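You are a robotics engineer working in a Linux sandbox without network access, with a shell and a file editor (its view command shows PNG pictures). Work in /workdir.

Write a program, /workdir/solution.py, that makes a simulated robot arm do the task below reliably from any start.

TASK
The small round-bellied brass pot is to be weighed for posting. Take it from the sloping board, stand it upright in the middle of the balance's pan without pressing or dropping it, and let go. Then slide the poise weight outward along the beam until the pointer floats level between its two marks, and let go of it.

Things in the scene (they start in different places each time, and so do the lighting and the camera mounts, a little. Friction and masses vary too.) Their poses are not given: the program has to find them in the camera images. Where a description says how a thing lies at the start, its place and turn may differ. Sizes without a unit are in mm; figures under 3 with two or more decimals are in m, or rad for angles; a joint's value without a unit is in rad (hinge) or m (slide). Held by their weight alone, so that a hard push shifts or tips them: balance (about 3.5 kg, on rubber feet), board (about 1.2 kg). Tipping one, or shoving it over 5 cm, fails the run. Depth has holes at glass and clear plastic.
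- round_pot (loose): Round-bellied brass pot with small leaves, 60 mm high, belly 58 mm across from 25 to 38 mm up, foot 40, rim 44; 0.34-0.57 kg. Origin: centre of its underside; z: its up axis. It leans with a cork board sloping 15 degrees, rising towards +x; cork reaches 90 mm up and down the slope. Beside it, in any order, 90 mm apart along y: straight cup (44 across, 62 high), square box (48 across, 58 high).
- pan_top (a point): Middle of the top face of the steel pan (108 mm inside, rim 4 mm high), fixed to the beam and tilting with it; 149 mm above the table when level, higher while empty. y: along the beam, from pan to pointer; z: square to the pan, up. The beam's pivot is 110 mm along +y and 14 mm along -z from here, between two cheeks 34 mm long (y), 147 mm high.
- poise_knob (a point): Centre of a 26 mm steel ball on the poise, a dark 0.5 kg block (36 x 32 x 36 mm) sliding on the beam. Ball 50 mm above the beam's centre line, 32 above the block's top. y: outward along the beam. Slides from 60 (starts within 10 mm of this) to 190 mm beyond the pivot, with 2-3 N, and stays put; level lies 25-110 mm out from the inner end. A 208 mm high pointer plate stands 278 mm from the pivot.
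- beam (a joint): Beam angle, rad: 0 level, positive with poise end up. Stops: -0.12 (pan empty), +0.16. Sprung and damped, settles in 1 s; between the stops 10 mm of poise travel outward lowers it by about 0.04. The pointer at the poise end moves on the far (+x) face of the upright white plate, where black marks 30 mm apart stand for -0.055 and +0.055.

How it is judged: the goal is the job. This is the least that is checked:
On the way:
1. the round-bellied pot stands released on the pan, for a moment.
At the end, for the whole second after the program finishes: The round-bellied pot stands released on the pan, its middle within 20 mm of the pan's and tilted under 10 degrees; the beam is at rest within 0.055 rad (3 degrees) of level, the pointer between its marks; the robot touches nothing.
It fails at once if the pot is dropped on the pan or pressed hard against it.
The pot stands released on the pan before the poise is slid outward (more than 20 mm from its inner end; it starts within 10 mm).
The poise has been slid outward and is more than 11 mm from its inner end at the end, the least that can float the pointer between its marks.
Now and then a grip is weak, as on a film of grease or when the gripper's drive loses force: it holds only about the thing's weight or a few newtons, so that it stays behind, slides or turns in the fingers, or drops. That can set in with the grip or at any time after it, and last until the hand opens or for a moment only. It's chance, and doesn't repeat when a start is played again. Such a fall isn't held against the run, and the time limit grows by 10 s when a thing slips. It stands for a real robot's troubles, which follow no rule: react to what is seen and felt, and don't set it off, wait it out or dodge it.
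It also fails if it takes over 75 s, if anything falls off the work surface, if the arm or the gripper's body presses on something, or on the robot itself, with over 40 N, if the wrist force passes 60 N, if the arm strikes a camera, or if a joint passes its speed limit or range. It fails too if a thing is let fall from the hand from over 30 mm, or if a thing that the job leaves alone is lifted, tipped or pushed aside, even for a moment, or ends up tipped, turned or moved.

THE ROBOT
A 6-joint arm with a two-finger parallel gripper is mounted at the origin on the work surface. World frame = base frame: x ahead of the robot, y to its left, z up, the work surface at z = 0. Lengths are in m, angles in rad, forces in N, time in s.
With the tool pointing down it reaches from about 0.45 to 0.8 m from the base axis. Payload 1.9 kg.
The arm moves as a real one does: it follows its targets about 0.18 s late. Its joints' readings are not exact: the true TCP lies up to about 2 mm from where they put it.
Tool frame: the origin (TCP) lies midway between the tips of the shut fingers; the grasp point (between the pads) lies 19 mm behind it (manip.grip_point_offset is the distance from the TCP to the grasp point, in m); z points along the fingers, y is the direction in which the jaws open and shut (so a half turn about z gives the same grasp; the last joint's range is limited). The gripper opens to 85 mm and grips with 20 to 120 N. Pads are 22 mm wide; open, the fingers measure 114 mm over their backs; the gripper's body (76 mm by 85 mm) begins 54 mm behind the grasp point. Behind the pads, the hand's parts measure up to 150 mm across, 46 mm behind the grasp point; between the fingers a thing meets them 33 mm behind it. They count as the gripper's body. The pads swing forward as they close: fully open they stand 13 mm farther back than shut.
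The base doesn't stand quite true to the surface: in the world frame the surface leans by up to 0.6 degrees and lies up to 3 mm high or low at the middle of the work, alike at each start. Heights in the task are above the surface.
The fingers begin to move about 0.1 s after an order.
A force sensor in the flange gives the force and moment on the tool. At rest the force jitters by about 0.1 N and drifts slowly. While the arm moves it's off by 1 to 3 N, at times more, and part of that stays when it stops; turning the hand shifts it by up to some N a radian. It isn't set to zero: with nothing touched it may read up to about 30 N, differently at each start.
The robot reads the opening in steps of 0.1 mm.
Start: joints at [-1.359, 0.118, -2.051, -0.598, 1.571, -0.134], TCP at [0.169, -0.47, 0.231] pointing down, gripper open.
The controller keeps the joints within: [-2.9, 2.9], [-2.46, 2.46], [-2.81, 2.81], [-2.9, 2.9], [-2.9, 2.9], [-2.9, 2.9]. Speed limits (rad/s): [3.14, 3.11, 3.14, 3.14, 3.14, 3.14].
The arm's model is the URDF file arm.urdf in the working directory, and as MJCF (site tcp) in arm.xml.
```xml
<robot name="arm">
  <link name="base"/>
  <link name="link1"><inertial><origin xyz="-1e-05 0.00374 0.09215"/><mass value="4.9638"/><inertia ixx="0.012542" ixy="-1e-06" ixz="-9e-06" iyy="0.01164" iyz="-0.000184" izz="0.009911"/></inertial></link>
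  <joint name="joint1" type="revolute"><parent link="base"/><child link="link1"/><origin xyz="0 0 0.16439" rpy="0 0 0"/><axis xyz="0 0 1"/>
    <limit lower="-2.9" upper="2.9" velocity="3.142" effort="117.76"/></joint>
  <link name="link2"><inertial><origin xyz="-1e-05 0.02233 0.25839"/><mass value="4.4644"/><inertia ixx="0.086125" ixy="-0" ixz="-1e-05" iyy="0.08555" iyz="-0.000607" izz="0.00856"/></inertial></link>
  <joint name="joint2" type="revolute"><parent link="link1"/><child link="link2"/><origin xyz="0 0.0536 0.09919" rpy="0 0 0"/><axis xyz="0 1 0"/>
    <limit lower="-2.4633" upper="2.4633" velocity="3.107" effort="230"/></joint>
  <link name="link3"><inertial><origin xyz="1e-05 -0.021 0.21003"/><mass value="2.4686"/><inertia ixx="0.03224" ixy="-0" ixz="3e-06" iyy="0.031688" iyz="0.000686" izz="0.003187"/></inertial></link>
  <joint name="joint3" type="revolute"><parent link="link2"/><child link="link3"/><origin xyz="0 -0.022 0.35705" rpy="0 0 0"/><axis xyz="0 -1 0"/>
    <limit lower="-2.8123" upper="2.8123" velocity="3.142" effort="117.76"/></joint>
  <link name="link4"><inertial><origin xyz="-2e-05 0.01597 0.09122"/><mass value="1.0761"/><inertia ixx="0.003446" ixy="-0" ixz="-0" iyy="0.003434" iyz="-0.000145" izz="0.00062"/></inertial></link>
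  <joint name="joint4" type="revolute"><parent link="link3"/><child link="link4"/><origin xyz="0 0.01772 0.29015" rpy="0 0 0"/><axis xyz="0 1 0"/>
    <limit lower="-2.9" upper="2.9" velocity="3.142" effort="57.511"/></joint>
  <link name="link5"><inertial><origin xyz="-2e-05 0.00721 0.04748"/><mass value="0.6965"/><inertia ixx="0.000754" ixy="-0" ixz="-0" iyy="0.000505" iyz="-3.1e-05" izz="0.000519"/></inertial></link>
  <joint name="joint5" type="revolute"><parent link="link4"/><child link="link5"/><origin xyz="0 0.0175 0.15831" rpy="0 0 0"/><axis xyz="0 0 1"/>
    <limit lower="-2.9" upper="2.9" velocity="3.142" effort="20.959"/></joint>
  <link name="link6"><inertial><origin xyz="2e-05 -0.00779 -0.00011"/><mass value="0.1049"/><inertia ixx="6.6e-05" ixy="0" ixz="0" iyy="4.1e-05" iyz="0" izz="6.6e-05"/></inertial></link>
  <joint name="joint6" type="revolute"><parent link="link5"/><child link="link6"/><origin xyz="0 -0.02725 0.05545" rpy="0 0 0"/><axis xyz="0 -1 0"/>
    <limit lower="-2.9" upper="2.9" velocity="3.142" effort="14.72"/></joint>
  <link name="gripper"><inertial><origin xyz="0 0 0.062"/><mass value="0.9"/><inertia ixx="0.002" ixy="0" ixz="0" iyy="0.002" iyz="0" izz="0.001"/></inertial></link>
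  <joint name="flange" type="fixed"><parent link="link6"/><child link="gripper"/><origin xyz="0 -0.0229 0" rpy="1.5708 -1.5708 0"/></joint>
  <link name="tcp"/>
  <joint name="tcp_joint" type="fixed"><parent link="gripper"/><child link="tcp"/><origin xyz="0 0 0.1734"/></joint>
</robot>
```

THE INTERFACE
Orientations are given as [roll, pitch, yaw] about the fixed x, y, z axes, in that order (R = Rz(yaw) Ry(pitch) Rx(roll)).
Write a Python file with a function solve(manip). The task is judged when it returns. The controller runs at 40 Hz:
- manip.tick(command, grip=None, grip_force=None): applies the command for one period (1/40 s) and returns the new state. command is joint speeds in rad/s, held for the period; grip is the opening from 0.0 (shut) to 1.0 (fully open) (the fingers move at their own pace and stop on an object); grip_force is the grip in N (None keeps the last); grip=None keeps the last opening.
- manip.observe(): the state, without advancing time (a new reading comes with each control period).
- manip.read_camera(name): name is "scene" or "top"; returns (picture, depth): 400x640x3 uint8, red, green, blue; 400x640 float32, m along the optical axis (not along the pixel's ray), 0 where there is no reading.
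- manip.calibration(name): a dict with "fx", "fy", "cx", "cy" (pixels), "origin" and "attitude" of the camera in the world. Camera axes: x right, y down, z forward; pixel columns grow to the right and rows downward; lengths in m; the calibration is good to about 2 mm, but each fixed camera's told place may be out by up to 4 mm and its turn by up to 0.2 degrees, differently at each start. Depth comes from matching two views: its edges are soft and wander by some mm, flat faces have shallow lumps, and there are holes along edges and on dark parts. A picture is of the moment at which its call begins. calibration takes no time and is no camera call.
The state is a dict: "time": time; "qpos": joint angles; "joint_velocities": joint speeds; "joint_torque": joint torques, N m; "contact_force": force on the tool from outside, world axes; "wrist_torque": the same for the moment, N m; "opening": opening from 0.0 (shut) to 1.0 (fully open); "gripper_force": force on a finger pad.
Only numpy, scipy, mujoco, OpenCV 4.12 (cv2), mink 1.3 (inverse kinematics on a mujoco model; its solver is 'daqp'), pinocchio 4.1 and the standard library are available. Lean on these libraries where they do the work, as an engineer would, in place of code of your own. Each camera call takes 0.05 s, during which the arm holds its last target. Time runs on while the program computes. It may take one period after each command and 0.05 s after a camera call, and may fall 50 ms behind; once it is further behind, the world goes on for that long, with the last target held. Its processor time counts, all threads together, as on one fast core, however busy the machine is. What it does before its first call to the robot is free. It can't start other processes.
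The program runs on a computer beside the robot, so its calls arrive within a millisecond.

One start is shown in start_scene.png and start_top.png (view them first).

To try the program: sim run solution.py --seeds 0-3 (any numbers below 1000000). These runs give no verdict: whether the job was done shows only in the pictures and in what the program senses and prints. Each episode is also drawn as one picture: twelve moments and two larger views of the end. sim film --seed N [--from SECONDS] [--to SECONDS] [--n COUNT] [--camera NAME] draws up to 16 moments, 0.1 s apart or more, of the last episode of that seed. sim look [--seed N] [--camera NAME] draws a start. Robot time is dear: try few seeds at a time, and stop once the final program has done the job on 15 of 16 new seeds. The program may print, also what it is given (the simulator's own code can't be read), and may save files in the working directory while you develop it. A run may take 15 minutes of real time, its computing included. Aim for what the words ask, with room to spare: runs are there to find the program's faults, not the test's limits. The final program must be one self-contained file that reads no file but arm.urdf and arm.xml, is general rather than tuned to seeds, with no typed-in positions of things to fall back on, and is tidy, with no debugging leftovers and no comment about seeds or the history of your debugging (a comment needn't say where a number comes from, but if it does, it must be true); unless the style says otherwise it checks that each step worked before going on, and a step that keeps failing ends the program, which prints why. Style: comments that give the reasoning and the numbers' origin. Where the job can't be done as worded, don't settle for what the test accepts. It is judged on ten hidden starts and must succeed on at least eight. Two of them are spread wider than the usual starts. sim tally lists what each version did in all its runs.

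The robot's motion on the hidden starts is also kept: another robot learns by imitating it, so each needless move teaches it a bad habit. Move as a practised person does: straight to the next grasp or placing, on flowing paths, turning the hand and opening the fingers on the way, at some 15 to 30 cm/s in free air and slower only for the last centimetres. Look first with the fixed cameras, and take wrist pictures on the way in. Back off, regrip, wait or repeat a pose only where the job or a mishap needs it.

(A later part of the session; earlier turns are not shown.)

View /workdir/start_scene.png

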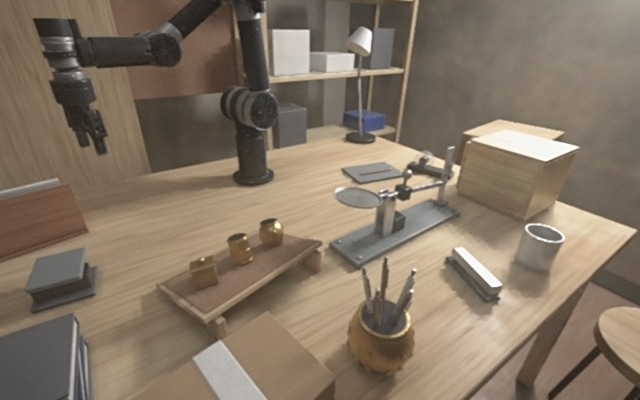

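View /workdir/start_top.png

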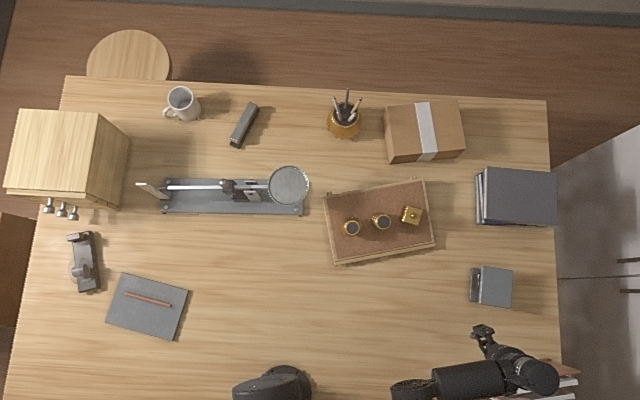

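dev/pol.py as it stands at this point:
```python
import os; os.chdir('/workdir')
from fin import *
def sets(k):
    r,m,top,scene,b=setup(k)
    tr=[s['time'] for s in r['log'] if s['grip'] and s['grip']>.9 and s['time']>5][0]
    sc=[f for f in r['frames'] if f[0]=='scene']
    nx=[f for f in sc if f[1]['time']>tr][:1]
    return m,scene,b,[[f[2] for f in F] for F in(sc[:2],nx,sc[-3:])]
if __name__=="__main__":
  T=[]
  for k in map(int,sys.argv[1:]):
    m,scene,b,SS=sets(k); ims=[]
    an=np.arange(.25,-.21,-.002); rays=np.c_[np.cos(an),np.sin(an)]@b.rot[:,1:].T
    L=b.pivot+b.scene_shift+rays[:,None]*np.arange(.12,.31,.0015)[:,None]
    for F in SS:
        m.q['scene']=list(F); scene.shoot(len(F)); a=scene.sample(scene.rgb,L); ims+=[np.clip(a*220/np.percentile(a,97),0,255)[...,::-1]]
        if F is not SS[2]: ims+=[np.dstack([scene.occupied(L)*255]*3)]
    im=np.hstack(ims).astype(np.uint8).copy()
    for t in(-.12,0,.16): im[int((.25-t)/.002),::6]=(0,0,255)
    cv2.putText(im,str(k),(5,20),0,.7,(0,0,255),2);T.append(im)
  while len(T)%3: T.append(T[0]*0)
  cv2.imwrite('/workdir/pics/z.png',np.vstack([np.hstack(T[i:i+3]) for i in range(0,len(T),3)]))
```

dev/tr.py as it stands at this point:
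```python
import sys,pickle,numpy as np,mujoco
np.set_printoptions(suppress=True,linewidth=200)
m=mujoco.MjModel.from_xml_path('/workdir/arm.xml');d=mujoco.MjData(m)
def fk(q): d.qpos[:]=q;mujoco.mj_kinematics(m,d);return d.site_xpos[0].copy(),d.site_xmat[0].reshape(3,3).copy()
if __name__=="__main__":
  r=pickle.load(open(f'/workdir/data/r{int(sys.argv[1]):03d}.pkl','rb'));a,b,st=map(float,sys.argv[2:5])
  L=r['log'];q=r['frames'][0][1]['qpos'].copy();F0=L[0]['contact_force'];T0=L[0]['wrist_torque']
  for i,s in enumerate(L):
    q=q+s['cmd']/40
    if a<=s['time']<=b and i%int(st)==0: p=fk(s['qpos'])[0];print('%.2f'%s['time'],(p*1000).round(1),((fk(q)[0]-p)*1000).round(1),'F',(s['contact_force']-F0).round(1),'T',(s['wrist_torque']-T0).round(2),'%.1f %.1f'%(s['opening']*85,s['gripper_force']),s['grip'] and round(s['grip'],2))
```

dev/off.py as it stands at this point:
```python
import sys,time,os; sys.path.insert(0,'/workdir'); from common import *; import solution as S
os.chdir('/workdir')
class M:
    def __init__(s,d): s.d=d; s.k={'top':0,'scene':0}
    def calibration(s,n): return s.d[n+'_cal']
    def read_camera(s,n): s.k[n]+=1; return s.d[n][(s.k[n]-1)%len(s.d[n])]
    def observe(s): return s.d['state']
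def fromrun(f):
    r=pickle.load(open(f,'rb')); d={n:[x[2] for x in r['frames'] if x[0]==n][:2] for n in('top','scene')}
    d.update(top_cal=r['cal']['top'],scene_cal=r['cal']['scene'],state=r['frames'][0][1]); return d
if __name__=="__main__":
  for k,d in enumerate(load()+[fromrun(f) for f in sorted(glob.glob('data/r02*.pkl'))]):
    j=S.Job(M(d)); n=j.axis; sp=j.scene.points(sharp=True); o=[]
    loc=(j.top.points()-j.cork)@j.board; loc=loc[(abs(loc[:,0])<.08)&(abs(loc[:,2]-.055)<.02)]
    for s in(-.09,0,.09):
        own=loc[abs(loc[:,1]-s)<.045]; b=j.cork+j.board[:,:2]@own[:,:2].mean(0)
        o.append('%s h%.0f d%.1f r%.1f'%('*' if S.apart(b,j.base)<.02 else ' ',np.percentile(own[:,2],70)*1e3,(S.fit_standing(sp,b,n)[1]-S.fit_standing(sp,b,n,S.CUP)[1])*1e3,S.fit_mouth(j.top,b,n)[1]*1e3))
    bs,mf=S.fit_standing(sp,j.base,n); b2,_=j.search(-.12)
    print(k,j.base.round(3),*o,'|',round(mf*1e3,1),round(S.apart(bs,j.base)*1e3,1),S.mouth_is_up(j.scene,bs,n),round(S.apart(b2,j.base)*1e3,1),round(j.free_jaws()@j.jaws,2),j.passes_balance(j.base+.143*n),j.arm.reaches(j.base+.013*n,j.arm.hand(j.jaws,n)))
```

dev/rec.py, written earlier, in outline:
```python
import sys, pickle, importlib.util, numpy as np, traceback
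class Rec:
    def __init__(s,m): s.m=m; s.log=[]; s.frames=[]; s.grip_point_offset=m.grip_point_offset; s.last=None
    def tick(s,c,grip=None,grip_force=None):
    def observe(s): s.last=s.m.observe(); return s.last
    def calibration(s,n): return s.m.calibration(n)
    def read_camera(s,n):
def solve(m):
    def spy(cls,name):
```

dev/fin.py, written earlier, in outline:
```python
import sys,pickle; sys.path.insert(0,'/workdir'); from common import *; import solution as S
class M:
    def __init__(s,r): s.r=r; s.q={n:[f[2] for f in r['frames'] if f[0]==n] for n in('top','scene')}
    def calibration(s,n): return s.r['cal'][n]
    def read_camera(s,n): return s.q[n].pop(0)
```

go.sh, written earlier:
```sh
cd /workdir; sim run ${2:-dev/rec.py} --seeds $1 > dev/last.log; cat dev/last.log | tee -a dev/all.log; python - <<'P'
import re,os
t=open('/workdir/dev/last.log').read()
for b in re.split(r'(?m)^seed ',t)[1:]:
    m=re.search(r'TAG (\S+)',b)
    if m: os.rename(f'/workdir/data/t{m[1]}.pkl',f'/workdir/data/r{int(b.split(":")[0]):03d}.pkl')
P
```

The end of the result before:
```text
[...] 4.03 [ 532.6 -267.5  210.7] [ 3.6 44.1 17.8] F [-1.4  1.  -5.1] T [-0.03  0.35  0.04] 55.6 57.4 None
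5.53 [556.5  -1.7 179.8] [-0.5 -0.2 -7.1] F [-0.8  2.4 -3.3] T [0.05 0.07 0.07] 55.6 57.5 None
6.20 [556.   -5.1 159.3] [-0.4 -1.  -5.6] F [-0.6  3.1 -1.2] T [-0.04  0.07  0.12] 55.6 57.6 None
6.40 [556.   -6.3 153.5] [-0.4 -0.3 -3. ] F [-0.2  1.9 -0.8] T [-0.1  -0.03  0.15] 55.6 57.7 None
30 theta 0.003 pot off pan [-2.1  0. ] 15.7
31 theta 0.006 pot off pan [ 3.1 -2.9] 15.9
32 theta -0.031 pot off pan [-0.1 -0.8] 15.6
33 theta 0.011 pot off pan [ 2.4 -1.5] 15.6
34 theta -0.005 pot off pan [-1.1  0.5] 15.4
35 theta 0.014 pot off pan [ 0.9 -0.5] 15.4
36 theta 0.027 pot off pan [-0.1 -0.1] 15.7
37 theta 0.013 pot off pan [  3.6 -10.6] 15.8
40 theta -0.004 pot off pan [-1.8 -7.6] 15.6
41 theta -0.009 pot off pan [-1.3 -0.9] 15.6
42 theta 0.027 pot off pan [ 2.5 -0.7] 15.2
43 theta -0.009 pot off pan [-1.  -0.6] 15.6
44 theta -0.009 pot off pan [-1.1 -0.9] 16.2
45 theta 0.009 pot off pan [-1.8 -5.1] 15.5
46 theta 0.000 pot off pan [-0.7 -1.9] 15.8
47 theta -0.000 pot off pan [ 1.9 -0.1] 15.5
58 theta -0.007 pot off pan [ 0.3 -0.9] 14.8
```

```bash
cd /workdir/dev; cat > o37.py <<'E'
from pol import *; from tr import fk; import off
T=[]
for k in map(int,sys.argv[1:]):
    j=S.Job(off.M(off.fromrun(f'/workdir/data/r{k:03d}.pkl'))); b=j.balance; r=pickle.load(open(f'/workdir/data/r{k:03d}.pkl','rb'));L=r['log']
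    bt,_=S.fit_mouth(j.top,j.base,j.axis); bs,_=S.fit_standing(j.scene.points(sharp=True),j.base,j.axis)
    g=[i for i,s in enumerate(L) if s['gripper_force']>45][0]; p,R=fk(L[g+3]['qpos'])
    i=[a for a,s in enumerate(L) if s['grip'] and s['grip']>.9 and s['time']>5][0]; p2,R2=fk(L[i]['qpos'])
    print(k,'yaw',np.degrees(np.arctan2(-b.rot[0,1],b.rot[1,1])).round(),np.degrees(np.arctan2(j.board[1,0],j.board[0,0])).round(),'pot top-scene',((bt-bs)@j.board*1e3).round(1),'pan top-scene',((b.top_shift-b.scene_shift)@b.rot*1e3).round(1),'grasp',((p-j.base)@j.board*1e3).round(1),'place',((p2-b.point(.13,S.PAN))@b.rot*1e3).round(1))
    sc=[f for f in r['frames'] if f[0]=='scene']; a=[f for f in sc if f[1]['time']<L[i]['time']][-1]; c=[f for f in sc if f[1]['time']>L[i]['time']][0]
    l=(b.point(.13,S.PAN)+[0,0,.02]-j.scene.origin)@j.scene.rot; u,v=(l[:2]/l[2]*j.scene.focal+j.scene.centre).astype(int)
    T.append(np.hstack([cv2.resize(x[2][0][v-35:v+30,u-40:u+40,::-1],None,fx=6,fy=6,interpolation=cv2.INTER_CUBIC) for x in(a,c)]))
cv2.imwrite('/workdir/pics/z.png',np.vstack([np.hstack(T[:2]),np.hstack(T[2:4])]))
E
python o37.py 37 40 45 43 30 31 41 44
```

View /workdir/pics/z.png

```text
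37 yaw 4.0 4.0 pot top-scene [-1.3 -5.9 -0. ] pan top-scene [-3.1 -5.5  0.7] grasp [ 0.7 -0.7 14.8] place [ 0.4 -2.2 13.3]
40 yaw -7.0 -13.0 pot top-scene [-2.3 -1.9 -0. ] pan top-scene [-0.9 -3.4  0.4] grasp [ 1.3 -0.1 15. ] place [ 0.4 -1.5 15. ]
45 yaw 5.0 -2.0 pot top-scene [ 5.9 -1.7  0. ] pan top-scene [ 5.9 -7.   0.8] grasp [ 1.2 -0.6 15.1] place [ 0.4 -1.6 15.2]
43 yaw 6.0 2.0 pot top-scene [ 3.8 -0.2  0. ] pan top-scene [-1.5 -4.7  0.6] grasp [ 1.  -0.8 15.1] place [ 0.4 -1.6 16.1]
30 yaw 1.0 21.0 pot top-scene [-3.6 -2.2 -0. ] pan top-scene [-6.9 -6.3  0.8] grasp [ 0.8 -0.9 15. ] place [ 0.5 -2.2 16.9]
31 yaw -1.0 19.0 pot top-scene [ 2.   0.2 -0. ] pan top-scene [ 1.  -2.7  0.3] grasp [ 1.  -0.5 15. ] place [ 0.3 -2.2 17.6]
41 yaw 5.0 -16.0 pot top-scene [-0.9 -1.3  0. ] pan top-scene [-8.9 -0.8  0.1] grasp [ 1.2 -0.4 15. ] place [ 0.4 -1.6 16.8]
44 yaw 7.0 -4.0 pot top-scene [0.8 0.3 0. ] pan top-scene [-1.5 -6.4  0.8] grasp [ 1.2 -0.1 15.1] place [ 0.2 -1.6 16.8]
```

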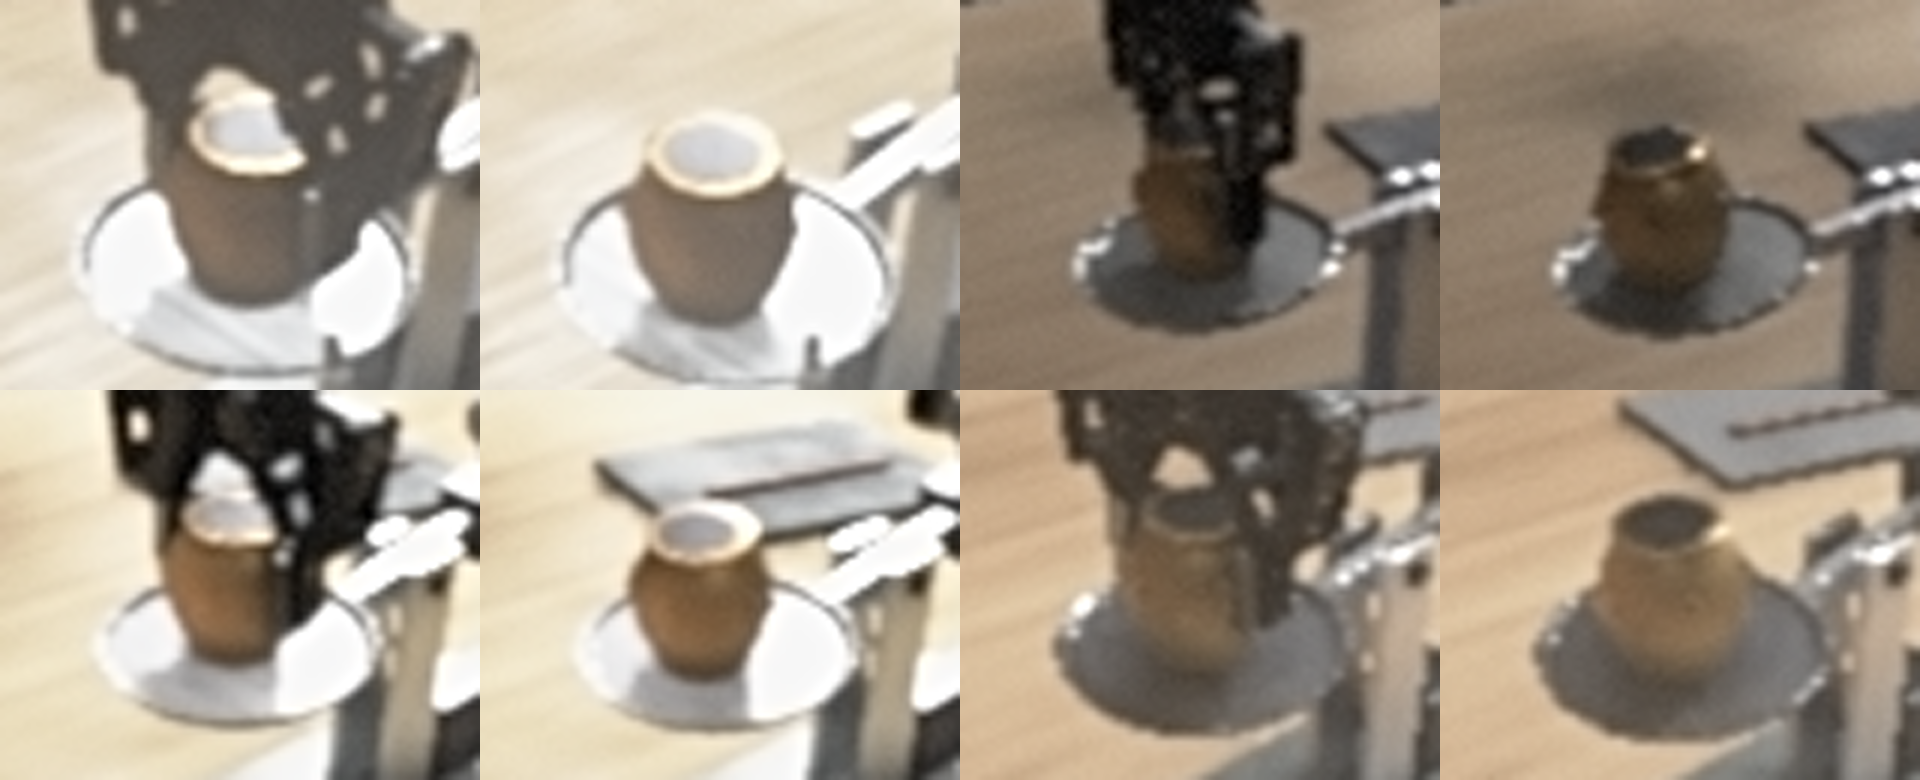

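```bash
cd /workdir; cat > dev/watch.py <<'E'
import sys; sys.path.insert(0,'/workdir/dev')
import rec, numpy as np
from rec import sol
def lg(s):
    b=s.balance; a=s.arm
    def look():
        th=b.read(1); ax=b.frame(th)[:,2]; mid=b.point(th,sol.PAN)+b.scene_shift
        m,_=sol.fit_mouth(s.scene,mid,ax); print("%.2f"%a.state["time"],round(th,3),round(a.gap*1e3),((m-mid)@b.rot*1e3).round(1))
    a.hold(.1); look(); a.hold(.075,.078)
    for i in range(8): a.hold(.025); look()
    a.move([a.pos-.09*a.rot[:,2]],a.rot)
    for i in range(6): a.hold(.4); look()
    raise sol.Failure("watched")
sol.Job.let_go=lg
solve=rec.solve
E
cp data/r037.pkl data/keep37.pkl; bash dev/go.sh 37 dev/watch.py; python - <<'E'
import pickle,cv2,numpy as np
r=pickle.load(open('/workdir/data/r037.pkl','rb'));F=[f[2][0] for f in r['frames'] if f[0]=='scene'][-17:-2]
import sys; sys.path.insert(0,'/workdir/dev'); from fin import *
_,m,top,sc,b=setup(37); l=(b.point(.13,S.PAN)+[0,0,.02]-sc.origin)@sc.rot; u,v=(l[:2]/l[2]*sc.focal+sc.centre).astype(int)
T=[cv2.resize(x[v-35:v+30,u-35:u+35,::-1],None,fx=5,fy=5,interpolation=cv2.INTER_CUBIC) for x in F]
for t in T: t[:,125]=(0,0,255)
cv2.imwrite('/workdir/pics/z.png',np.vstack([np.hstack(T[i:i+5]) for i in(0,5,10)]))
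E
```

View /workdir/pics/z.png

```text
seed 37: ran (12.49 s, 0.07 s of it while the program computed)
  peaks (forces smoothed over 0.04 s; joint_speed as a share of its limit): {'wrist_N': 11.43, 'joint_speed': 0.3}
  printed:
    6.89 0.121 56 [13.1 22.6  2.8]
    7.04 0.123 56 [11.5 22.5  2.8]
    7.12 0.122 65 [16.  27.5  3.4]
    7.19 0.144 76 [ 1.6 -0.1 -0. ]
    7.27 0.145 78 [-12.4 -21.2  -3.1]
    7.34 0.145 78 [-12.1 -24.5  -3.6]
    7.42 0.145 78 [-11.7 -25.1  -3.7]
    7.49 0.145 78 [-10.5 -24.5  -3.6]
    7.57 0.145 78 [ -9.9 -24.3  -3.5]
    8.74 0.145 78 [  5.1 -36.8  -5.4]
    9.19 0.145 78 [  8.2 -34.6  -5.1]
    9.64 0.145 78 [  9.4 -34.1  -5. ]
    10.09 0.145 78 [  9.4 -34.1  -5. ]
    10.54 0.145 78 [  9.7 -34.   -5. ]
    10.99 0.145 78 [  7.  -35.8  -5.2]
    Stopped: watched.
    TAG 0.30077
seed 37 drawn, picture: /workdir/pics/film_70_37.png
1 run
```

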